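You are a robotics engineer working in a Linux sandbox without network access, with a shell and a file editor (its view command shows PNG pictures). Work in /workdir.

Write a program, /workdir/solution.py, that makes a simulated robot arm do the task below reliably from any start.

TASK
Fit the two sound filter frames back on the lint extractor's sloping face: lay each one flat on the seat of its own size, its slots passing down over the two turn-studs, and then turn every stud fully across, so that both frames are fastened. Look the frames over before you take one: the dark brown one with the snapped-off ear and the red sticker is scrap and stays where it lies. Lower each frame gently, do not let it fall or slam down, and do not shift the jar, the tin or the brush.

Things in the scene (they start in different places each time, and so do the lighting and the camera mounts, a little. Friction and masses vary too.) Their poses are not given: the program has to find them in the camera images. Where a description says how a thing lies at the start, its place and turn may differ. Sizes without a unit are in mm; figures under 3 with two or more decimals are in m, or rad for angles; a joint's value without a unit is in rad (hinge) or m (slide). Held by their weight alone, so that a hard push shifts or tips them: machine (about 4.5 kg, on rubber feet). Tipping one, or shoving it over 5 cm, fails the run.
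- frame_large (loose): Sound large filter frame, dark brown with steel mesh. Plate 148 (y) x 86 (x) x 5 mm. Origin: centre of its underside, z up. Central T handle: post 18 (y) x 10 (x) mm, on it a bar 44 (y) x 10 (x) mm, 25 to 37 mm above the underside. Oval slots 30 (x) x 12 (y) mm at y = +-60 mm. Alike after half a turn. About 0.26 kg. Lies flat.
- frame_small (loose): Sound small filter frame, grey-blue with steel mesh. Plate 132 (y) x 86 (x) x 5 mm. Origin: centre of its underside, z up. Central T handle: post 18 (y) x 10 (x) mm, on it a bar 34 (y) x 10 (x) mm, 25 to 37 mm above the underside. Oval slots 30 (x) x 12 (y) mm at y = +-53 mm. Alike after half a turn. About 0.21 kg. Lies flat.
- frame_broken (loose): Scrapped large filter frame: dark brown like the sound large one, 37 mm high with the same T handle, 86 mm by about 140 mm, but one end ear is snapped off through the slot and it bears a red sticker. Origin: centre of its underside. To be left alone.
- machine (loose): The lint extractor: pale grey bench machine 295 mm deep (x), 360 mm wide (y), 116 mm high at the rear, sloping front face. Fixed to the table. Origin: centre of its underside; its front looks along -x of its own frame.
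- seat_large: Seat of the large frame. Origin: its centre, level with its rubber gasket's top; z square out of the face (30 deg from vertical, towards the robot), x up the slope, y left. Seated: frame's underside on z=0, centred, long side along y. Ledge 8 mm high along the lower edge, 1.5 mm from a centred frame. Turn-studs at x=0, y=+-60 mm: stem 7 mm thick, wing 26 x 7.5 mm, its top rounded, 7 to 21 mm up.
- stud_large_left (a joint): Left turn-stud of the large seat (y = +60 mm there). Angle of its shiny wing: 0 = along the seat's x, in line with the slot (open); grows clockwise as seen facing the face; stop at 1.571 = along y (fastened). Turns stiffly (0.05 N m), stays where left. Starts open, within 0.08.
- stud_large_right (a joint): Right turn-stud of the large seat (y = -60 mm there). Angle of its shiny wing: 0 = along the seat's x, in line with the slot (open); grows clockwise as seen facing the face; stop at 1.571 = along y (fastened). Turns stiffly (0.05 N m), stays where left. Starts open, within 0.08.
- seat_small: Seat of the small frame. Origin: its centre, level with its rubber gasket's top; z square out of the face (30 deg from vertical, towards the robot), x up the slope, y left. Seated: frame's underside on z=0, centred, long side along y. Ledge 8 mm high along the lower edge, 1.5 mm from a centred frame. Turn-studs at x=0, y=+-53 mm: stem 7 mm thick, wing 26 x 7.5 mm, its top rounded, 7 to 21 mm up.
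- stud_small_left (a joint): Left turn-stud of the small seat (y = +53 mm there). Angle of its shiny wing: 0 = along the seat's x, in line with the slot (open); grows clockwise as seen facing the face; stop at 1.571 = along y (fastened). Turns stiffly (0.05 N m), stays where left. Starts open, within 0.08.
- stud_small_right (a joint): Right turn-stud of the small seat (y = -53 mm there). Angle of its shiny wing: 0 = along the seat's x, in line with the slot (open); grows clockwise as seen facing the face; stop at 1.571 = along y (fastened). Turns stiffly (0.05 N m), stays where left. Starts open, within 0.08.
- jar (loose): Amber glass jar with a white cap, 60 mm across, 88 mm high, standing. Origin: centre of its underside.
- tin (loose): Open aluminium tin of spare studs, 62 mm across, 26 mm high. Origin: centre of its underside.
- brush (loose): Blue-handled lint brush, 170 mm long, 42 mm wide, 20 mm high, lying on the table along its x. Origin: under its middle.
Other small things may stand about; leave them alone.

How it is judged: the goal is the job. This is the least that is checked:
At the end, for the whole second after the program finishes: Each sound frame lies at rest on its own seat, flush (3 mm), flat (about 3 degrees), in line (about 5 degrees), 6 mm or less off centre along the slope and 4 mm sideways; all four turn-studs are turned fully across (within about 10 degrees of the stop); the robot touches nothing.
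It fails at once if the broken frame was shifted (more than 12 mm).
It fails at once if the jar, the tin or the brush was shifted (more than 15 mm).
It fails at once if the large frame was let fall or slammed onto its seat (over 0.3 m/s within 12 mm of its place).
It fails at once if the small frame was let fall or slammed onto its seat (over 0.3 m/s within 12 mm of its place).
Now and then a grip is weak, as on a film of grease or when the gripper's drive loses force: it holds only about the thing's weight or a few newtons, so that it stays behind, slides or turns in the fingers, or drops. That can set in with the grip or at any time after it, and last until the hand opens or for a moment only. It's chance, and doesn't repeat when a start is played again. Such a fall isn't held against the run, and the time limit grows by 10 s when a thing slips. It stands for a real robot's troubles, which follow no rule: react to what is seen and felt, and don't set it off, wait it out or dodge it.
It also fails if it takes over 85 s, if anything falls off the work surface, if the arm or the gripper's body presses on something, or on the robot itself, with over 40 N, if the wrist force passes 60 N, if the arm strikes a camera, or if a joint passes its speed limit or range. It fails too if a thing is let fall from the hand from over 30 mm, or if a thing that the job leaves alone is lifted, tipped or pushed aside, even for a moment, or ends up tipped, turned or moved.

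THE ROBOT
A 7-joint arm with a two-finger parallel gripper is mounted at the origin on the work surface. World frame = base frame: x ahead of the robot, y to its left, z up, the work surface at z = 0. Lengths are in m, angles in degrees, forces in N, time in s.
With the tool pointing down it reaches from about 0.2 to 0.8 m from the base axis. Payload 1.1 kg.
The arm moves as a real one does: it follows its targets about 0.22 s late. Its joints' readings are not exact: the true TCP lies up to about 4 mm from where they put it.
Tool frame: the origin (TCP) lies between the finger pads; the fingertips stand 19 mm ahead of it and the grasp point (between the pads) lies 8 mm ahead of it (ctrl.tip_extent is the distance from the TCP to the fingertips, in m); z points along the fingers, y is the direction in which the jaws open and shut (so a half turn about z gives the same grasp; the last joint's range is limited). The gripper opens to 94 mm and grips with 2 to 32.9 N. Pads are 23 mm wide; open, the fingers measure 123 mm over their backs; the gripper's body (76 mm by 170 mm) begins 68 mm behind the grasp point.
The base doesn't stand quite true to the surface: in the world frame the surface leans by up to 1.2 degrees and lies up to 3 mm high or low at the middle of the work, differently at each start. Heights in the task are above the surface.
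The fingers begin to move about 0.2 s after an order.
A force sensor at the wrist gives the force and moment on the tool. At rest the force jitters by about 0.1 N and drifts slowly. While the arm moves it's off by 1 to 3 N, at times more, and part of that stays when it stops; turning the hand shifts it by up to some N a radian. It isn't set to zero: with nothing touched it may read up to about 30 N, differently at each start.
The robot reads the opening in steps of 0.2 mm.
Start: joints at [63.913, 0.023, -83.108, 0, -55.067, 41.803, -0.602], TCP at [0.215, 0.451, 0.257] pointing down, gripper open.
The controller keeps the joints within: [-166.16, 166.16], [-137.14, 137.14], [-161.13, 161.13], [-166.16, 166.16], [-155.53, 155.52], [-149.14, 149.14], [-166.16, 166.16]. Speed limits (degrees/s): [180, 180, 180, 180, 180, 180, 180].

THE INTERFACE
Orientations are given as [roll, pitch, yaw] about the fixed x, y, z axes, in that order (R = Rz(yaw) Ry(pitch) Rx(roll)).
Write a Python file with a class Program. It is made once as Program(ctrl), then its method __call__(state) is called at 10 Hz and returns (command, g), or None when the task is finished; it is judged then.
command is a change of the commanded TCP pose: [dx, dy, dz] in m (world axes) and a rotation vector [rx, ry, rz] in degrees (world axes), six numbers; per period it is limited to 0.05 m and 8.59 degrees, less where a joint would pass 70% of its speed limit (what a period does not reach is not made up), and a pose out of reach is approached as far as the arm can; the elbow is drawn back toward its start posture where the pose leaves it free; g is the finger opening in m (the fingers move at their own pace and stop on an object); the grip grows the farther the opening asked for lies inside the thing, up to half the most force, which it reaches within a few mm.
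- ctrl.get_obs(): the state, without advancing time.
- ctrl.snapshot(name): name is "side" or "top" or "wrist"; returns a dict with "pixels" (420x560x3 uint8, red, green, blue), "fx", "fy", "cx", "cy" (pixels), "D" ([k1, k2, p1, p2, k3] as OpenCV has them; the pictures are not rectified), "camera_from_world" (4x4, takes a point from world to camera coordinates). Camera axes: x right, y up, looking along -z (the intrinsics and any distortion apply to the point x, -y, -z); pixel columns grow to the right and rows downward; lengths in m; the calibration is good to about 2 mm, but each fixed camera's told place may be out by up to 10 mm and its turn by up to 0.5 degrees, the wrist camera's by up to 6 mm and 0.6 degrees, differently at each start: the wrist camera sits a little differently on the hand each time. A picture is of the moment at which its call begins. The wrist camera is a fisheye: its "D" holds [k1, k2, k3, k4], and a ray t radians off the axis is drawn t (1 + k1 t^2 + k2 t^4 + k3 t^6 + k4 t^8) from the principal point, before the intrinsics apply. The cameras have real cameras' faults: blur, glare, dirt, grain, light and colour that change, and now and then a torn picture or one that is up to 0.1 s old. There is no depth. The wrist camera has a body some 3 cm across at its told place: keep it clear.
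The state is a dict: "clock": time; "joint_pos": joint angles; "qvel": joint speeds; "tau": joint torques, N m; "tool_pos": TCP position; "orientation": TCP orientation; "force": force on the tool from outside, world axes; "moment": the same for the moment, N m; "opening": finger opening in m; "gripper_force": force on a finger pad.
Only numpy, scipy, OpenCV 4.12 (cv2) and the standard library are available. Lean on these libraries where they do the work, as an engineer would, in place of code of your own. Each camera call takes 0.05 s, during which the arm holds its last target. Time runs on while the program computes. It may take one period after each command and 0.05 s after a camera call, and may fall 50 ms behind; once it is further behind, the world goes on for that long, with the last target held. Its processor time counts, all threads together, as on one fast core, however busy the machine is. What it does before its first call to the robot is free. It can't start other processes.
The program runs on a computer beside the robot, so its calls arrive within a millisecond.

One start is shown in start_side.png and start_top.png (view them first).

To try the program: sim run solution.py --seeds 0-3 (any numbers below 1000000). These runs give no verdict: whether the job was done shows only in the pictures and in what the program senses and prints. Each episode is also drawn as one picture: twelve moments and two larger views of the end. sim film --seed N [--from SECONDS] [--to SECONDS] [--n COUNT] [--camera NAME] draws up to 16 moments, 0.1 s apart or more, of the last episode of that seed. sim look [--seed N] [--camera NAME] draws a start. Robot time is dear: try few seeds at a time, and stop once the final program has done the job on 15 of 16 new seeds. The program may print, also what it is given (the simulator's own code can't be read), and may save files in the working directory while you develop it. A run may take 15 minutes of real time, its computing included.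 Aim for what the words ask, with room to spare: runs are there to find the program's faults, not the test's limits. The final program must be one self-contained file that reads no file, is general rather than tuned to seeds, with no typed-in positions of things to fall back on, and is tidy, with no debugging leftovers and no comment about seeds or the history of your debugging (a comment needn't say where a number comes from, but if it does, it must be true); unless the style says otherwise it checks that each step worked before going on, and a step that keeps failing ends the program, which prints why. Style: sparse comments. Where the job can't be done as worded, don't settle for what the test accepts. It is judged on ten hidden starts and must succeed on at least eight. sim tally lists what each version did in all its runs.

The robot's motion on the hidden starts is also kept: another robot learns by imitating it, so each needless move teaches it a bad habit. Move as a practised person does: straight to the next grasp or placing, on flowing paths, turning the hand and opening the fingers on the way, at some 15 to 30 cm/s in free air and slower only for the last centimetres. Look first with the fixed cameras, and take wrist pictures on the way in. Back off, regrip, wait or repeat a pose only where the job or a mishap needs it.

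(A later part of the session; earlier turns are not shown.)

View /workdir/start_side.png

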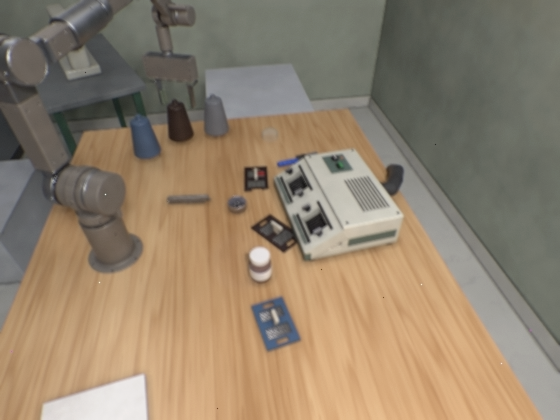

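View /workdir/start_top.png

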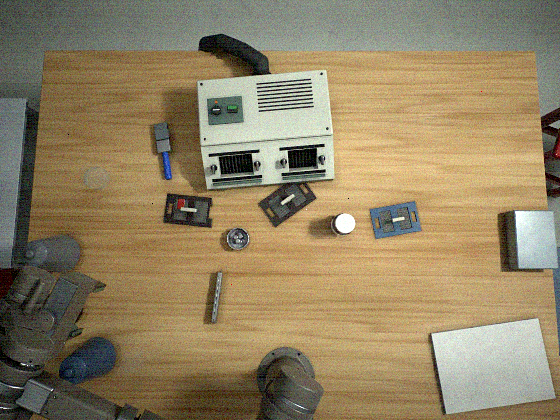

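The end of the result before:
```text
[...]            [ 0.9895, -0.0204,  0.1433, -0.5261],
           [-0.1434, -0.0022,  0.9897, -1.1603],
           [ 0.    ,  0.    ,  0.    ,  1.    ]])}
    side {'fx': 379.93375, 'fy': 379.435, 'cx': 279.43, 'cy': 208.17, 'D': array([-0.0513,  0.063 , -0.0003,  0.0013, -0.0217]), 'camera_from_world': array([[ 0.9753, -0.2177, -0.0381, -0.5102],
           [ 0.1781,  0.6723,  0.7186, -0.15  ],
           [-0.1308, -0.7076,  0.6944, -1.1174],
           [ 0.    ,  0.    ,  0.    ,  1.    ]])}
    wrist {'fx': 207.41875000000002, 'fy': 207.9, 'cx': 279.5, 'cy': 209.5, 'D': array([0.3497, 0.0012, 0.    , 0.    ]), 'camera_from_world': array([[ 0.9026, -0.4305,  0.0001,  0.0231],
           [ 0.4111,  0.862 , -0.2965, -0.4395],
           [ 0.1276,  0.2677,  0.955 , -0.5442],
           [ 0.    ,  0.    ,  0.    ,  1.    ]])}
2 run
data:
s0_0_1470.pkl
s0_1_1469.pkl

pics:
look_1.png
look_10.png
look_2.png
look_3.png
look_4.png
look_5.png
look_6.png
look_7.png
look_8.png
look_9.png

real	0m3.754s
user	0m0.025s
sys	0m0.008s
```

```bash
cd /workdir; cat > u.py <<'E'
import pickle,glob,numpy as np,cv2
from scipy.spatial.transform import Rotation as Rot
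np.set_printoptions(precision=4,suppress=True,linewidth=160)
def T_tool(st):
    T=np.eye(4);T[:3,:3]=Rot.from_euler('xyz',st['orientation'],degrees=True).as_matrix();T[:3,3]=st['tool_pos'];return T
E
python3 -c "
from u import *
for f in sorted(glob.glob('data/s0_*')):
    d=pickle.load(open(f,'rb'))
    print(np.linalg.inv(T_tool(d['st']))@np.linalg.inv(d['wrist']['camera_from_world']))
    print(T_tool(d['st']))
    for n in ('top','side'):print(np.linalg.inv(d[n]['camera_from_world'])[:3,3])
    im=d['top']['pixels'][30:270,120:440,::-1]
cv2.imwrite('m1.png',cv2.resize(im,None,fx=4,fy=4,interpolation=cv2.INTER_CUBIC))
"
```

View /workdir/m1.png

```text
[[ 0.0002 -0.9556 -0.2947 -0.0813]
 [-1.     -0.0003  0.0001  0.023 ]
 [-0.0002  0.2947 -0.9556 -0.1329]
 [ 0.      0.      0.      1.    ]]
[[-0.4302 -0.9027 -0.0009  0.2149]
 [-0.9027  0.4303 -0.0016  0.451 ]
 [ 0.0018  0.0001 -1.      0.2567]
 [ 0.      0.      0.      1.    ]]
[0.3548 0.0157 1.2238]
[ 0.3781 -0.8009  0.8643]
[[ 0.0002 -0.9556 -0.2948 -0.0813]
 [-1.     -0.0003  0.0001  0.023 ]
 [-0.0002  0.2948 -0.9556 -0.1329]
 [ 0.      0.      0.      1.    ]]
[[-0.4303 -0.9027 -0.0009  0.2149]
 [-0.9027  0.4303 -0.0016  0.451 ]
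 [ 0.0018  0.0001 -1.      0.2567]
 [ 0.      0.      0.      1.    ]]
[ 0.3574 -0.0111  1.2058]
[ 0.3644 -0.8251  0.8397]
```

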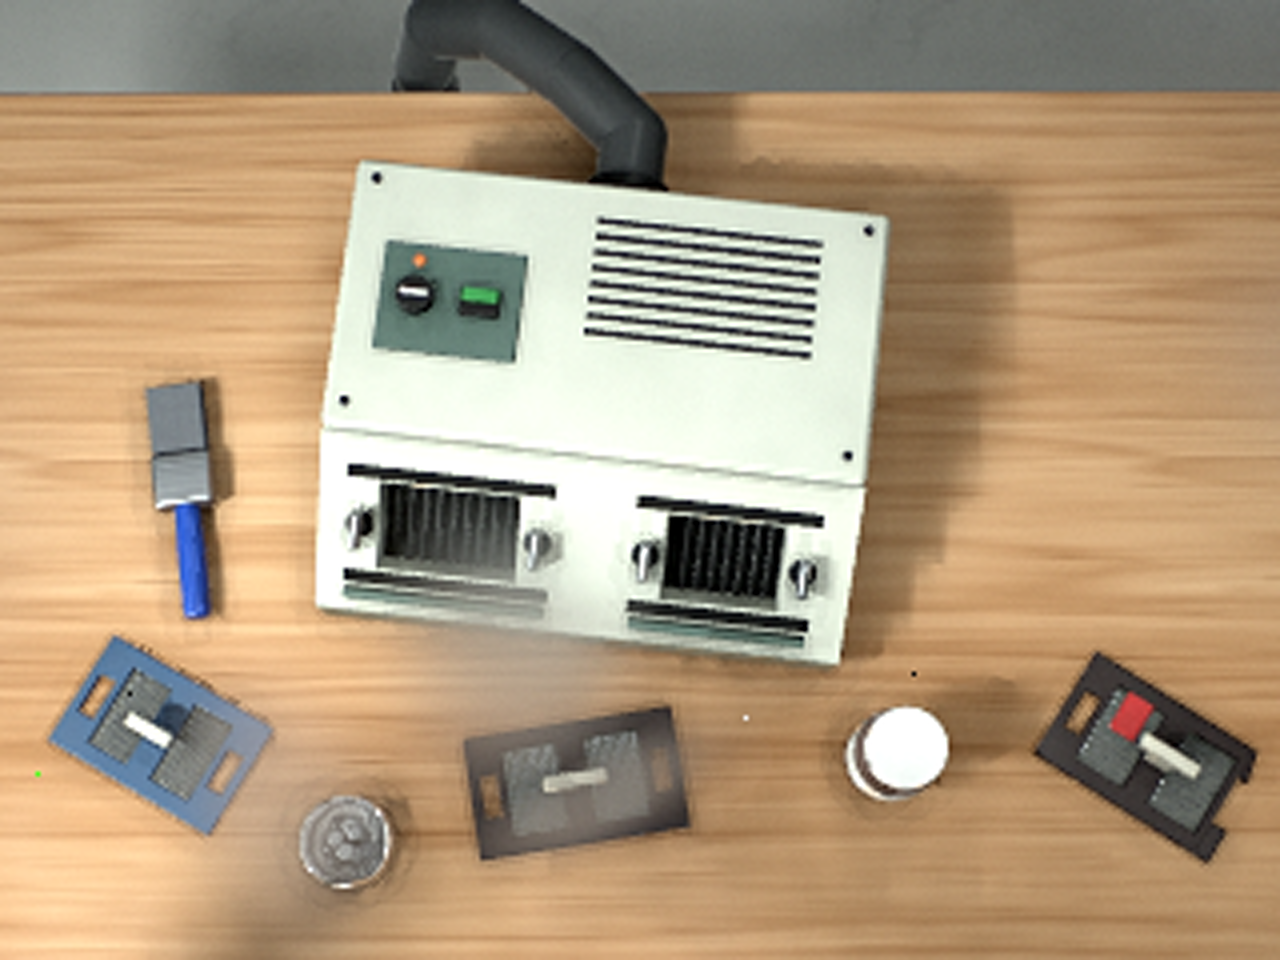

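```bash
cd /workdir; cat >> u.py <<'E'
def rays(c,px):
    px=np.asarray(px,float).reshape(-1,1,2);K=np.array([[c['fx'],0,c['cx']],[0,c['fy'],c['cy']],[0,0,1]]);D=np.asarray(c['D'],float)
    n=(cv2.fisheye.undistortPoints(px,K,D) if len(D)==4 else cv2.undistortPoints(px,K,D)).reshape(-1,2)
    W=np.linalg.inv(c['camera_from_world'])
    d=np.c_[n[:,0],-n[:,1],-np.ones(len(n))]@W[:3,:3].T
    return W[:3,3],d/np.linalg.norm(d,axis=1)[:,None]
def onz(c,px,z):
    o,d=rays(c,px);return o+d*((z-o[2])/d[:,2])[:,None]
E
python3 -c "
from u import *
d=pickle.load(open(glob.glob('data/s0_1_*')[0],'rb'));c=d['top']
f=lambda p:(np.array(p)+.5)/4-.5+[120,30]
P=onz(c,f([[361,161],[888,215],[865,485],[322,429]]),.116);print(P,np.linalg.norm(P-np.roll(P,1,0),axis=1))
for z in (.04,.05,.06):
  P=onz(c,f([[317,606],[838,663]]),z);print(P,np.linalg.norm(P[0]-P[1]))
print(onz(c,f([[359,522],[538,545],[645,555],[803,575]]),.09))
print(onz(c,f([[160,735],[578,782],[1150,755]]),.005))
"
```

```text
[[ 0.8523  0.1744  0.116 ]
 [ 0.8091 -0.1784  0.116 ]
 [ 0.6244 -0.1574  0.116 ]
 [ 0.6666  0.1976  0.116 ]] [0.1871 0.3555 0.1858 0.3575]
[[ 0.562   0.2135  0.04  ]
 [ 0.5181 -0.1452  0.04  ]] 0.3614100675037092
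[[ 0.5602  0.2116  0.05  ]
 [ 0.5167 -0.1441  0.05  ]] 0.3583098656061768
[[ 0.5585  0.2096  0.06  ]
 [ 0.5153 -0.1429  0.06  ]] 0.3552096637086443
[[ 0.6097  0.1768  0.09  ]
 [ 0.5926  0.0574  0.09  ]
 [ 0.585  -0.0136  0.09  ]
 [ 0.5702 -0.118   0.09  ]]
[[ 0.4772  0.3295  0.005 ]
 [ 0.4409  0.035   0.005 ]
 [ 0.4554 -0.3655  0.005 ]]
```

```bash
cd /workdir; cat > probe1.py <<'E'
import pickle,numpy as np
from scipy.spatial.transform import Rotation as Rot
def down(yaw): return Rot.from_euler('xyz',[180,0,yaw],degrees=True)
M=Rot.from_euler('z',-7,degrees=True)*Rot.from_euler('y',-30,degrees=True)
N=M.apply([0,0,1])
class Program:
    def __init__(s,ctrl):
        s.c=ctrl;s.gen=None;s.log=[];s.pics=[];s.g=.04
    def __call__(s,st):
        s.st=st
        if s.gen is None:
            s.p=np.array(st['tool_pos']);s.R=Rot.from_euler('xyz',st['orientation'],degrees=True);s.gen=s.run()
        s.log.append((st,s.p.copy(),s.R.as_matrix(),s.g))
        r=next(s.gen,None)
        if r is None: pickle.dump((s.log,s.pics),open('/workdir/data/p1.pkl','wb'))
        return r
    def to(s,p,R):
        c=np.r_[p-s.p,(R*s.R.inv()).as_rotvec(degrees=True)];s.p=p;s.R=R;return c,s.g
    def snap(s,tag,n='wrist'):
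        st=s.c.get_obs();im=s.c.snapshot(n);s.pics.append((tag,st,im,s.c.get_obs()['clock']))
    def move(s,p,R,tag,T=None,film=False):
        p=np.array(p,float);p0,R0=s.p,s.R;rv=(R*R0.inv()).as_rotvec()
        n=int(10*max(.8,np.linalg.norm(p-p0)/.15,np.degrees(np.linalg.norm(rv))/40))
        for i in range(1,n+1):
            u=i/n;u=u*u*(3-2*u)
            if film and i%2==0:s.snap(tag+'_mv')
            yield s.to(p0+(p-p0)*u,Rot.from_rotvec(rv*u)*R0)
        for i in range(7): yield s.to(s.p,s.R)
        s.snap(tag)
    def run(s):
        s.snap('top','top');s.snap('side','side')
        yield from s.move([.477,.33,.16],down(-120),'small16',film=True)
        yield from s.move([.477,.33,.07],down(-120),'small07')
        yield from s.move([.477,.33,.16],down(-110),'small16b')
        yield from s.move([.441,.035,.16],down(-82),'large16')
        yield from s.move([.441,.035,.07],down(-82),'large07')
        yield from s.move([.441,.035,.18],down(-82),'large18')
        L=np.array([.6,.117,.085]);S=np.array([.578,-.066,.085])
        yield from s.move(L+N*.14,M*down(-90),'L14')
        yield from s.move(L+N*.07,M*down(-90),'L07')
        yield from s.move(S+N*.07,M*down(-90),'S07',film=True)
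        yield from s.move(S+N*.08,M*down(-180),'S08_180')
        yield from s.move(L+N*.08,M*down(-180),'L08_180')
        yield from s.move(L+N*.07,M*down(-270),'L07_270')
        yield from s.move(S+N*.07,M*down(-270),'S07_270')
        yield from s.move((S+L)/2+[.08,0,.14],down(-270),'mid270')
        yield from s.move((S+L)/2+[.08,0,.14],down(-180),'mid180')
        yield from s.move((S+L)/2+[-.08,0,.14],down(-180),'mid180b')
        s.snap('top','top');s.snap('side','side')
E
sim run probe1.py --seeds 0; python3 -c "
from u import *
log,pics=pickle.load(open('data/p1.pkl','rb'))
for i,(t,st,im,c) in enumerate(pics): print(i,t,round(st['clock'],3),round(c,3),st['joint_pos'].round(1),st['force'].round(1))
I=[cv2.putText(p[2]['pixels'][:,:,::-1].copy(),p[0],(5,410),0,.7,(0,255,0),2) for p in pics if not p[0].endswith('mv') and p[0] not in('top','side')]
cv2.imwrite('m1.png',np.vstack([np.hstack(I[i:i+3]) for i in (0,3,6)]))
cv2.imwrite('m2.png',np.vstack([np.hstack(I[i:i+3]) for i in (7,10,13)]))
"
```

View /workdir/m1.png

View /workdir/m2.png

```text
seed 0: ran (35.36 s, 0.06 s of it while the program computed)
  peaks (forces smoothed over 0.04 s; joint_speed as a share of its limit): {'wrist_N': 0.98, 'joint_speed': 0.43}
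seed 0 drawn, picture: /workdir/pics/film_3_0.png
1 run
0 top 0.0 0.05 [ 63.9   0.1 -83.2   0.  -55.1  41.8  -0.6] [ 2.4  4.7 -7.8]
1 side 0.05 0.1 [ 63.9   0.1 -83.2   0.  -55.1  41.8  -0.6] [ 2.4  4.7 -7.8]
2 small16_mv 0.2 0.25 [ 63.9   0.1 -83.2   0.  -55.1  41.8  -0.6] [ 2.3  4.6 -8. ]
3 small16_mv 0.45 0.5 [ 63.7   0.1 -83.2   0.  -55.1  41.8  -1. ] [ 2.2  4.8 -7.4]
4 small16_mv 0.7 0.75 [ 61.7   0.1 -83.4   0.  -54.9  41.3  -2.6] [ 1.4  4.9 -7.6]
5 small16_mv 0.95 1.0 [ 58.5   0.5 -84.3   0.  -54.4  40.5  -5.3] [ 1.7  4.2 -8.2]
6 small16_mv 1.2 1.25 [ 54.5   1.6 -84.9   0.  -53.7  39.7  -8.8] [ 2.9  5.6 -8.1]
7 small16_mv 1.45 1.5 [ 50.    3.3 -85.    0.  -52.7  39.  -12.6] [ 2.2  3.9 -7.6]
8 small16_mv 1.7 1.75 [ 45.5   5.6 -84.8   0.  -51.5  38.6 -16.4] [ 2.3  4.8 -8.1]
9 small16_mv 1.95 2.0 [ 41.5   8.3 -83.5   0.  -50.1  38.3 -19.8] [ 3.6  4.7 -8.2]
10 small16_mv 2.2 2.25 [ 38.1  11.  -81.8   0.  -48.9  38.3 -22.6] [ 1.8  4.3 -7.6]
11 small16_mv 2.45 2.5 [ 35.7  13.3 -80.4   0.  -47.9  38.3 -24.5] [ 2.7  5.2 -8.1]
12 small16 3.3 3.35 [ 34.2  14.9 -79.3   0.  -47.2  38.5 -25.9] [ 2.8  4.7 -7.9]
13 small07 4.85 4.9 [ 34.1  19.3 -85.2   0.1 -43.5  31.9 -25.9] [ 2.9  4.5 -7.8]
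14 small16b 6.4 6.45 [ 34.1  14.9 -79.3   0.1 -47.3  38.4 -35.9] [ 1.9  4.8 -8. ]
15 large16 9.05 9.1 [   3.8   -7.1 -101.2    0.1  -55.    30.9  -94.2] [-0.9  4.3 -7.7]
16 large07 10.6 10.65 [   3.8   -2.2 -108.1    0.1  -49.9   24.2  -94.2] [-0.7  4.3 -7.5]
17 large18 12.15 12.2 [  3.8  -7.9 -99.5   0.1 -55.7  32.8 -94.2] [-0.7  4.4 -7.9]
18 L14 13.7 13.75 [  22.5  -15.  -109.1  -16.4  -45.    15.3  -55.5] [ 1.1  4.6 -8.4]
19 L07 15.25 15.3 [  20.2   -6.6 -109.6  -16.9  -39.7   11.3  -55.2] [ 1.   4.8 -8.2]
20 S07_mv 15.4 15.45 [  20.1   -6.6 -109.6  -16.9  -39.7   11.3  -55.2] [ 0.9  4.8 -8.1]
21 S07_mv 15.65 15.7 [  19.3   -6.7 -110.   -16.8  -39.7   11.   -56.3] [ 1.7  4.2 -8.8]
22 S07_mv 15.9 15.95 [  16.    -8.6 -111.4  -14.7  -40.    10.1  -60.5] [ 1.6  5.3 -8.6]
23 S07_mv 16.15 16.2 [  10.5  -10.9 -113.2  -11.3  -40.5    8.9  -67.5] [ 1.8  5.2 -9. ]
24 S07_mv 16.4 16.45 [   3.8  -12.8 -114.6   -7.1  -40.9    7.9  -76.1] [-0.1  4.2 -7.8]
25 S07_mv 16.65 16.7 [  -2.3  -13.8 -115.3   -3.1  -41.2    7.5  -84. ] [ 1.1  4.5 -8.2]
26 S07 17.5 17.55 [  -7.1  -14.3 -115.6    0.2  -41.3    7.4  -90.2] [ 1.   4.8 -8.5]
27 S08_180 20.45 20.5 [  -7.1  -15.9 -115.9    0.   -41.5    8.4    0. ] [ 6.7 -0.  -4.8]
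28 L08_180 22.4 22.45 [  20.5   -8.1 -110.   -17.1  -39.8   12.4   35. ] [ 6.5  0.  -4.9]
29 L07_270 25.35 25.4 [  20.3   -6.7 -109.9  -17.2  -38.6   12.3  125.1] [ 1.9 -6.6 -6.8]
30 S07_270 27.3 27.35 [  -6.9  -14.4 -115.7   -0.2  -40.8    7.9   90.3] [ 2.5 -6.5 -7. ]
31 mid270 29.15 29.2 [  1.8  28.2 -56.1  -0.1 -43.7  52.   91.8] [ 3.1 -6.7 -7.6]
32 mid180 32.1 32.15 [  1.8  28.3 -56.3   0.  -43.3  52.1   1.8] [ 6.9  0.7 -7.7]
33 mid180b 33.85 33.9 [  2.3   1.9 -85.2   0.  -53.2  39.7   2.3] [ 7.2  0.5 -7.6]
34 top 33.9 33.95 [  2.3   1.9 -85.2   0.  -53.2  39.7   2.3] [ 7.2  0.5 -7.6]
35 side 33.95 34.0 [  2.3   1.9 -85.2   0.  -53.2  39.7   2.3] [ 7.1  0.6 -7.5]
```

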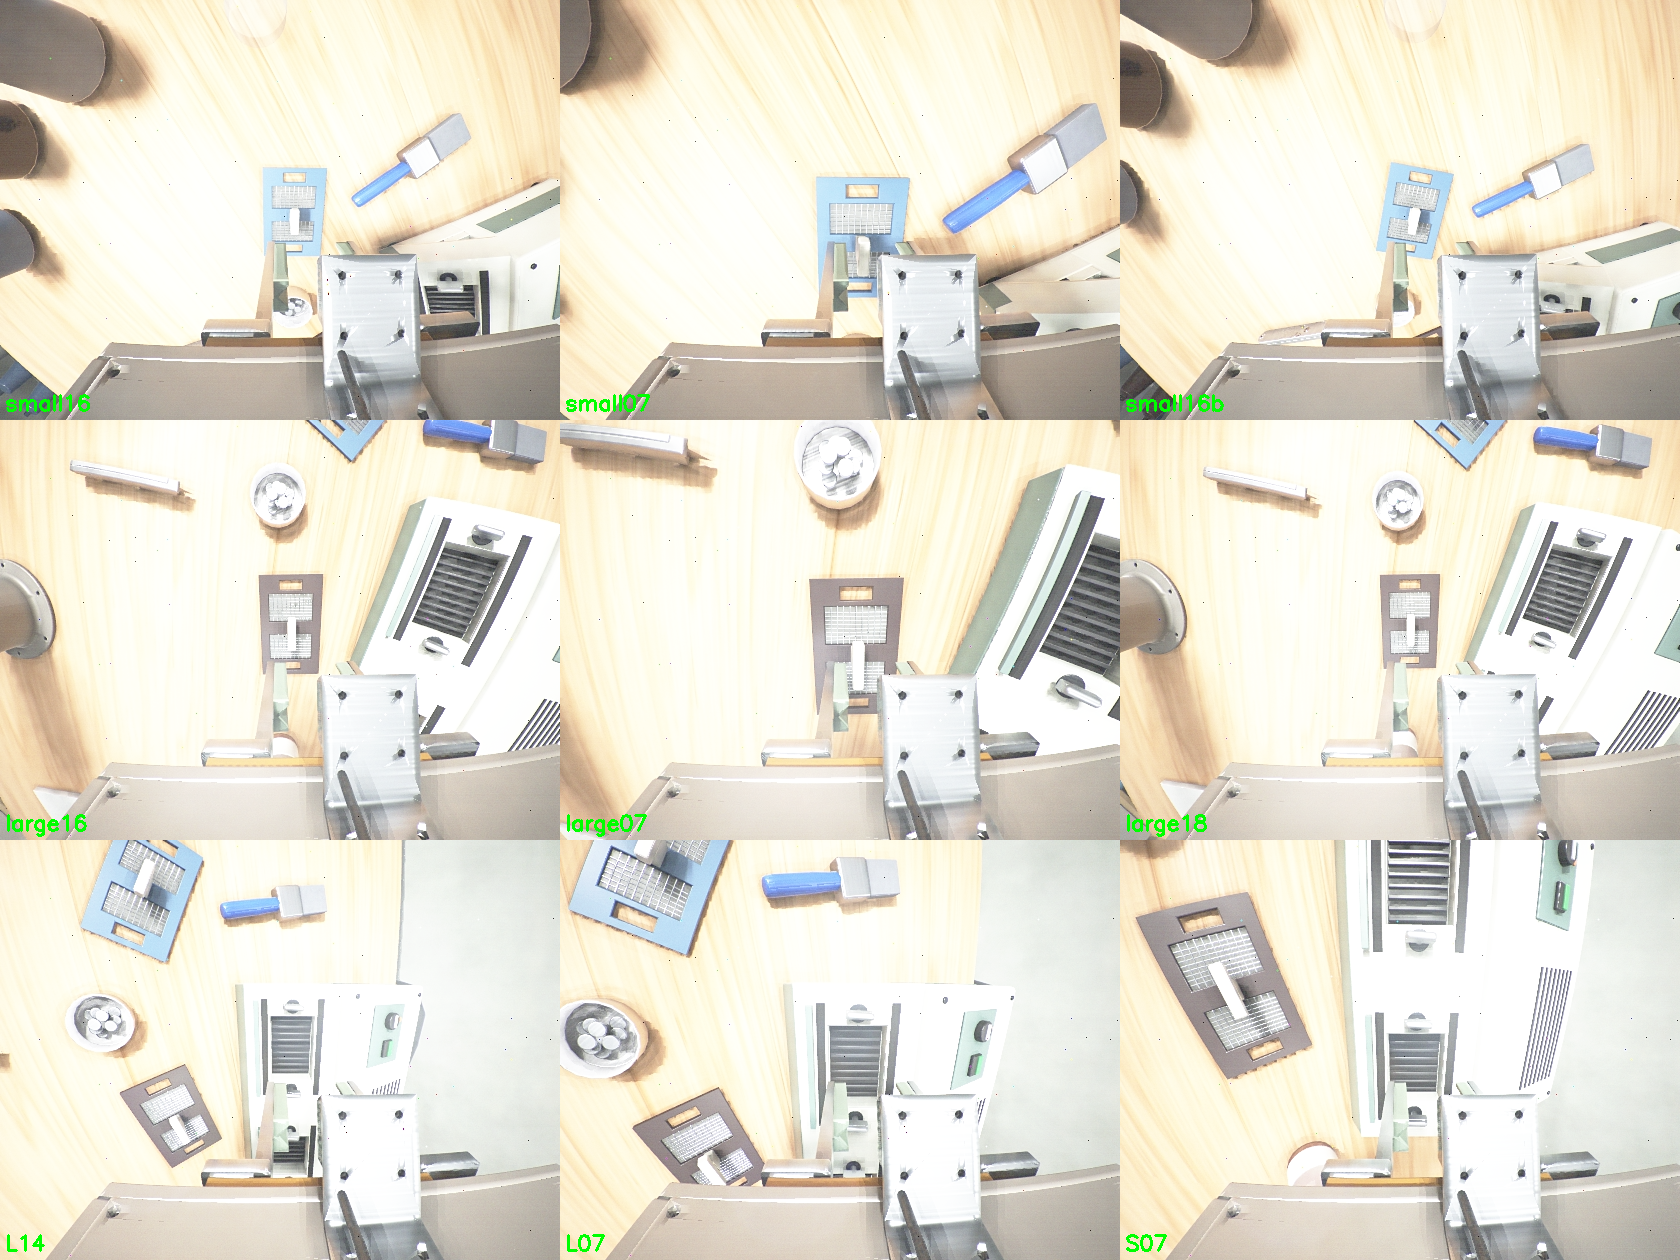

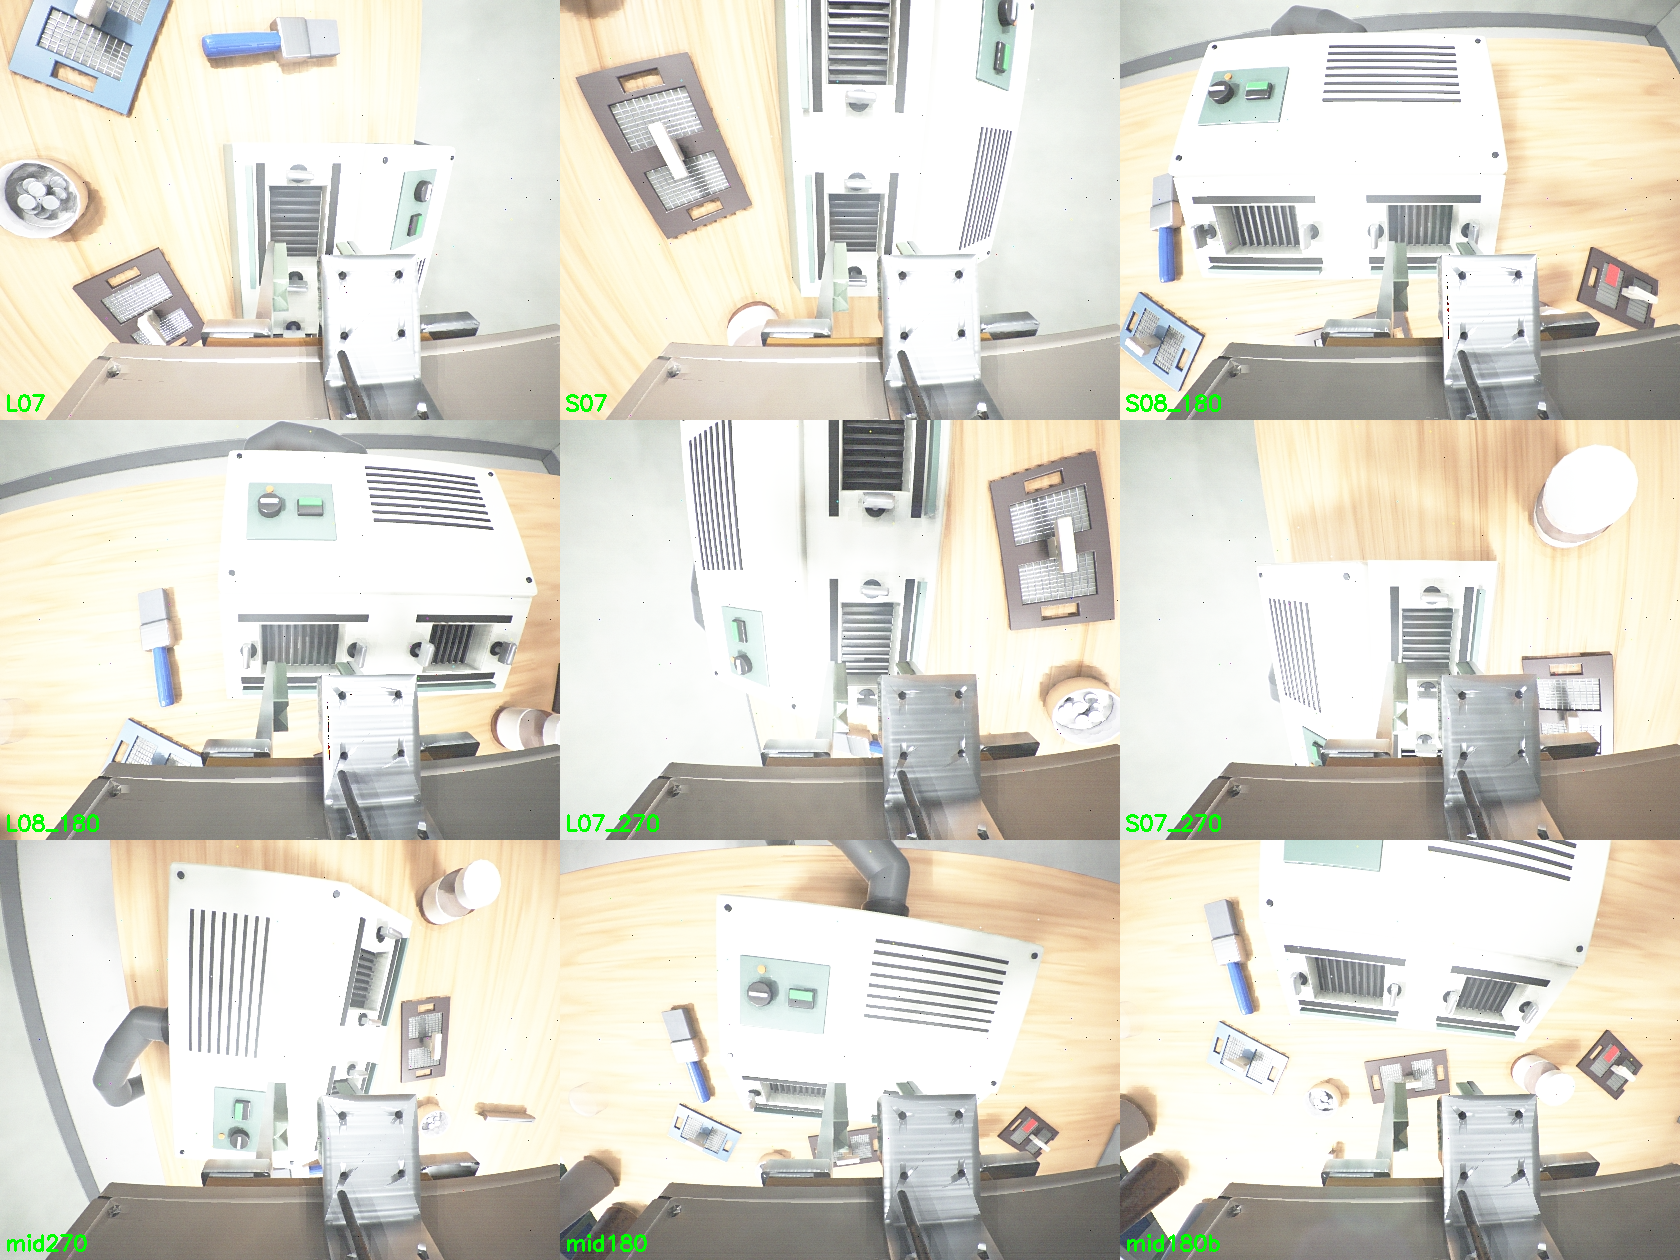

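```bash
cd /workdir; cat >> u.py <<'E'
def zoom(im,x0,y0,x1,y1,k,gam=1.):
    a=im[y0:y1,x0:x1,::-1]
    a=(255*(a/255.)**gam).astype(np.uint8)
    return cv2.resize(a,None,fx=k,fy=k,interpolation=cv2.INTER_CUBIC)
E
python3 -c "
from u import *
log,pics=pickle.load(open('data/p1.pkl','rb'))
cv2.imwrite('m1.png',zoom(pics[28][2]['pixels'],200,20,560,300,4,2))
cv2.imwrite('m2.png',zoom(pics[26][2]['pixels'],200,0,500,300,4,2))
cv2.imwrite('m3.png',zoom(pics[29][2]['pixels'],110,0,410,300,4,2))
cv2.imwrite('m4.png',zoom(pics[27][2]['pixels'],40,20,400,300,4,2))
for i,(st,p,R,g) in enumerate(log[:130:3]): print(round(st['clock'],2),((st['tool_pos']-p)*1e3).round(2),(Rot.from_euler('xyz',st['orientation'],degrees=True)*Rot.from_matrix(R).inv()).as_rotvec(degrees=True).round(2),st['opening'])
"
```

View /workdir/m1.png

View /workdir/m2.png

View /workdir/m3.png

View /workdir/m4.png

```text
0.0 [0. 0. 0.] [ 0. -0. -0.] 0.094068
0.45 [-14.21   6.69   5.87] [ 0.02 -0.01  0.45] 0.07195800000000001
0.85 [-23.89  12.32  12.63] [ 0.33 -0.18  0.44] 0.039999
1.2 [-35.28  17.23  14.28] [ 0.1  -0.06  0.63] 0.039999
1.6 [-33.91  14.33  10.14] [-0.17  0.18  0.54] 0.039999
1.95 [-33.22  14.2   10.38] [-0.12  0.16  0.55] 0.039999
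2.35 [-16.7    8.4    6.94] [ 0.08 -0.1   0.26] 0.039999
2.7 [-2.7   1.7   1.95] [ 0.08 -0.11  0.03] 0.039999
3.0 [0.15 0.35 1.1 ] [ 0.08 -0.1   0.01] 0.039999
3.3 [0.33 0.24 0.91] [ 0.07 -0.09  0.01] 0.039999
3.65 [ 2.81  1.86 26.94] [ 0.28 -0.41  0.  ] 0.039999
3.95 [ 1.07  0.66 33.55] [ 0.09 -0.12  0.  ] 0.039999
4.25 [-0.23  0.27  8.74] [ 0.05  0.06 -0.02] 0.039999
4.55 [0.34 0.66 1.84] [ 0.14 -0.08 -0.01] 0.039999
4.85 [0.23 0.59 1.07] [ 0.13 -0.06  0.  ] 0.039999
5.2 [ -1.25  -0.42 -27.48] [-0.07  0.22 -2.39] 0.039999
5.5 [ -0.07   0.39 -33.5 ] [ 0.04  0.07 -3.56] 0.039999
5.8 [ 0.72  0.94 -7.28] [ 0.18 -0.13 -1.  ] 0.039999
6.1 [-0.06  0.41 -0.29] [ 0.08  0.01 -0.06] 0.039999
6.4 [0.02 0.46 0.58] [ 0.1  -0.01  0.01] 0.039999
6.75 [ 3.93 17.13  4.33] [ 0.25 -0.23 -1.42] 0.039999
7.05 [ 5.54 36.66  2.73] [ 0.17 -0.13 -3.29] 0.039999
7.35 [ 7.39 48.16  3.21] [ 0.17 -0.16 -4.35] 0.039999
7.65 [ 7.82 49.53  3.36] [ 0.15 -0.17 -4.5 ] 0.039999
7.95 [ 6.74 40.85  3.31] [ 0.12 -0.18 -3.74] 0.039999
8.25 [ 4.13 22.03  3.18] [ 0.1  -0.17 -2.08] 0.039999
8.55 [1.23 2.57 2.25] [ 0.08 -0.11 -0.34] 0.039999
8.85 [0.24 0.36 0.95] [ 0.07  0.01 -0.01] 0.039999
9.2 [-0.03  0.17  4.59] [0.07 0.04 0.01] 0.039999
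9.5 [ 0.79  0.19 33.39] [ 0.1  -0.38  0.01] 0.039999
9.8 [ 0.17  0.14 28.12] [0.07 0.02 0.01] 0.039999
10.1 [-0.21  0.11  4.05] [0.06 0.1  0.01] 0.039999
10.4 [0.48 0.15 1.41] [ 0.07 -0.04  0.01] 0.039999
10.75 [ 0.34  0.57 -3.8 ] [ 0.14 -0.02 -0.01] 0.039999
11.05 [ -3.77   0.3  -41.7 ] [ 0.09  0.74 -0.  ] 0.039999
11.35 [  1.08   0.65 -32.63] [ 0.14 -0.05  0.01] 0.039999
11.65 [ 0.84  0.64 -3.32] [ 0.15 -0.09  0.02] 0.039999
11.95 [-0.02  0.59  0.06] [0.14 0.07 0.03] 0.039999
12.3 [-3.71 -3.29 -0.37] [0.13 1.31 0.64] 0.039999
12.6 [-26.59 -33.09  -4.2 ] [0.09 9.58 3.96] 0.039999
12.9 [-24.74 -34.72  -4.2 ] [-0.26  9.23  3.34] 0.039999
13.2 [-2.19 -8.3   3.27] [0.07 1.34 0.02] 0.039999
13.5 [ 0.43 -1.4   2.05] [ 0.15  0.07 -0.13] 0.039999
13.85 [-1.25  0.45  3.7 ] [ 0.11 -0.03  0.03] 0.039999
```

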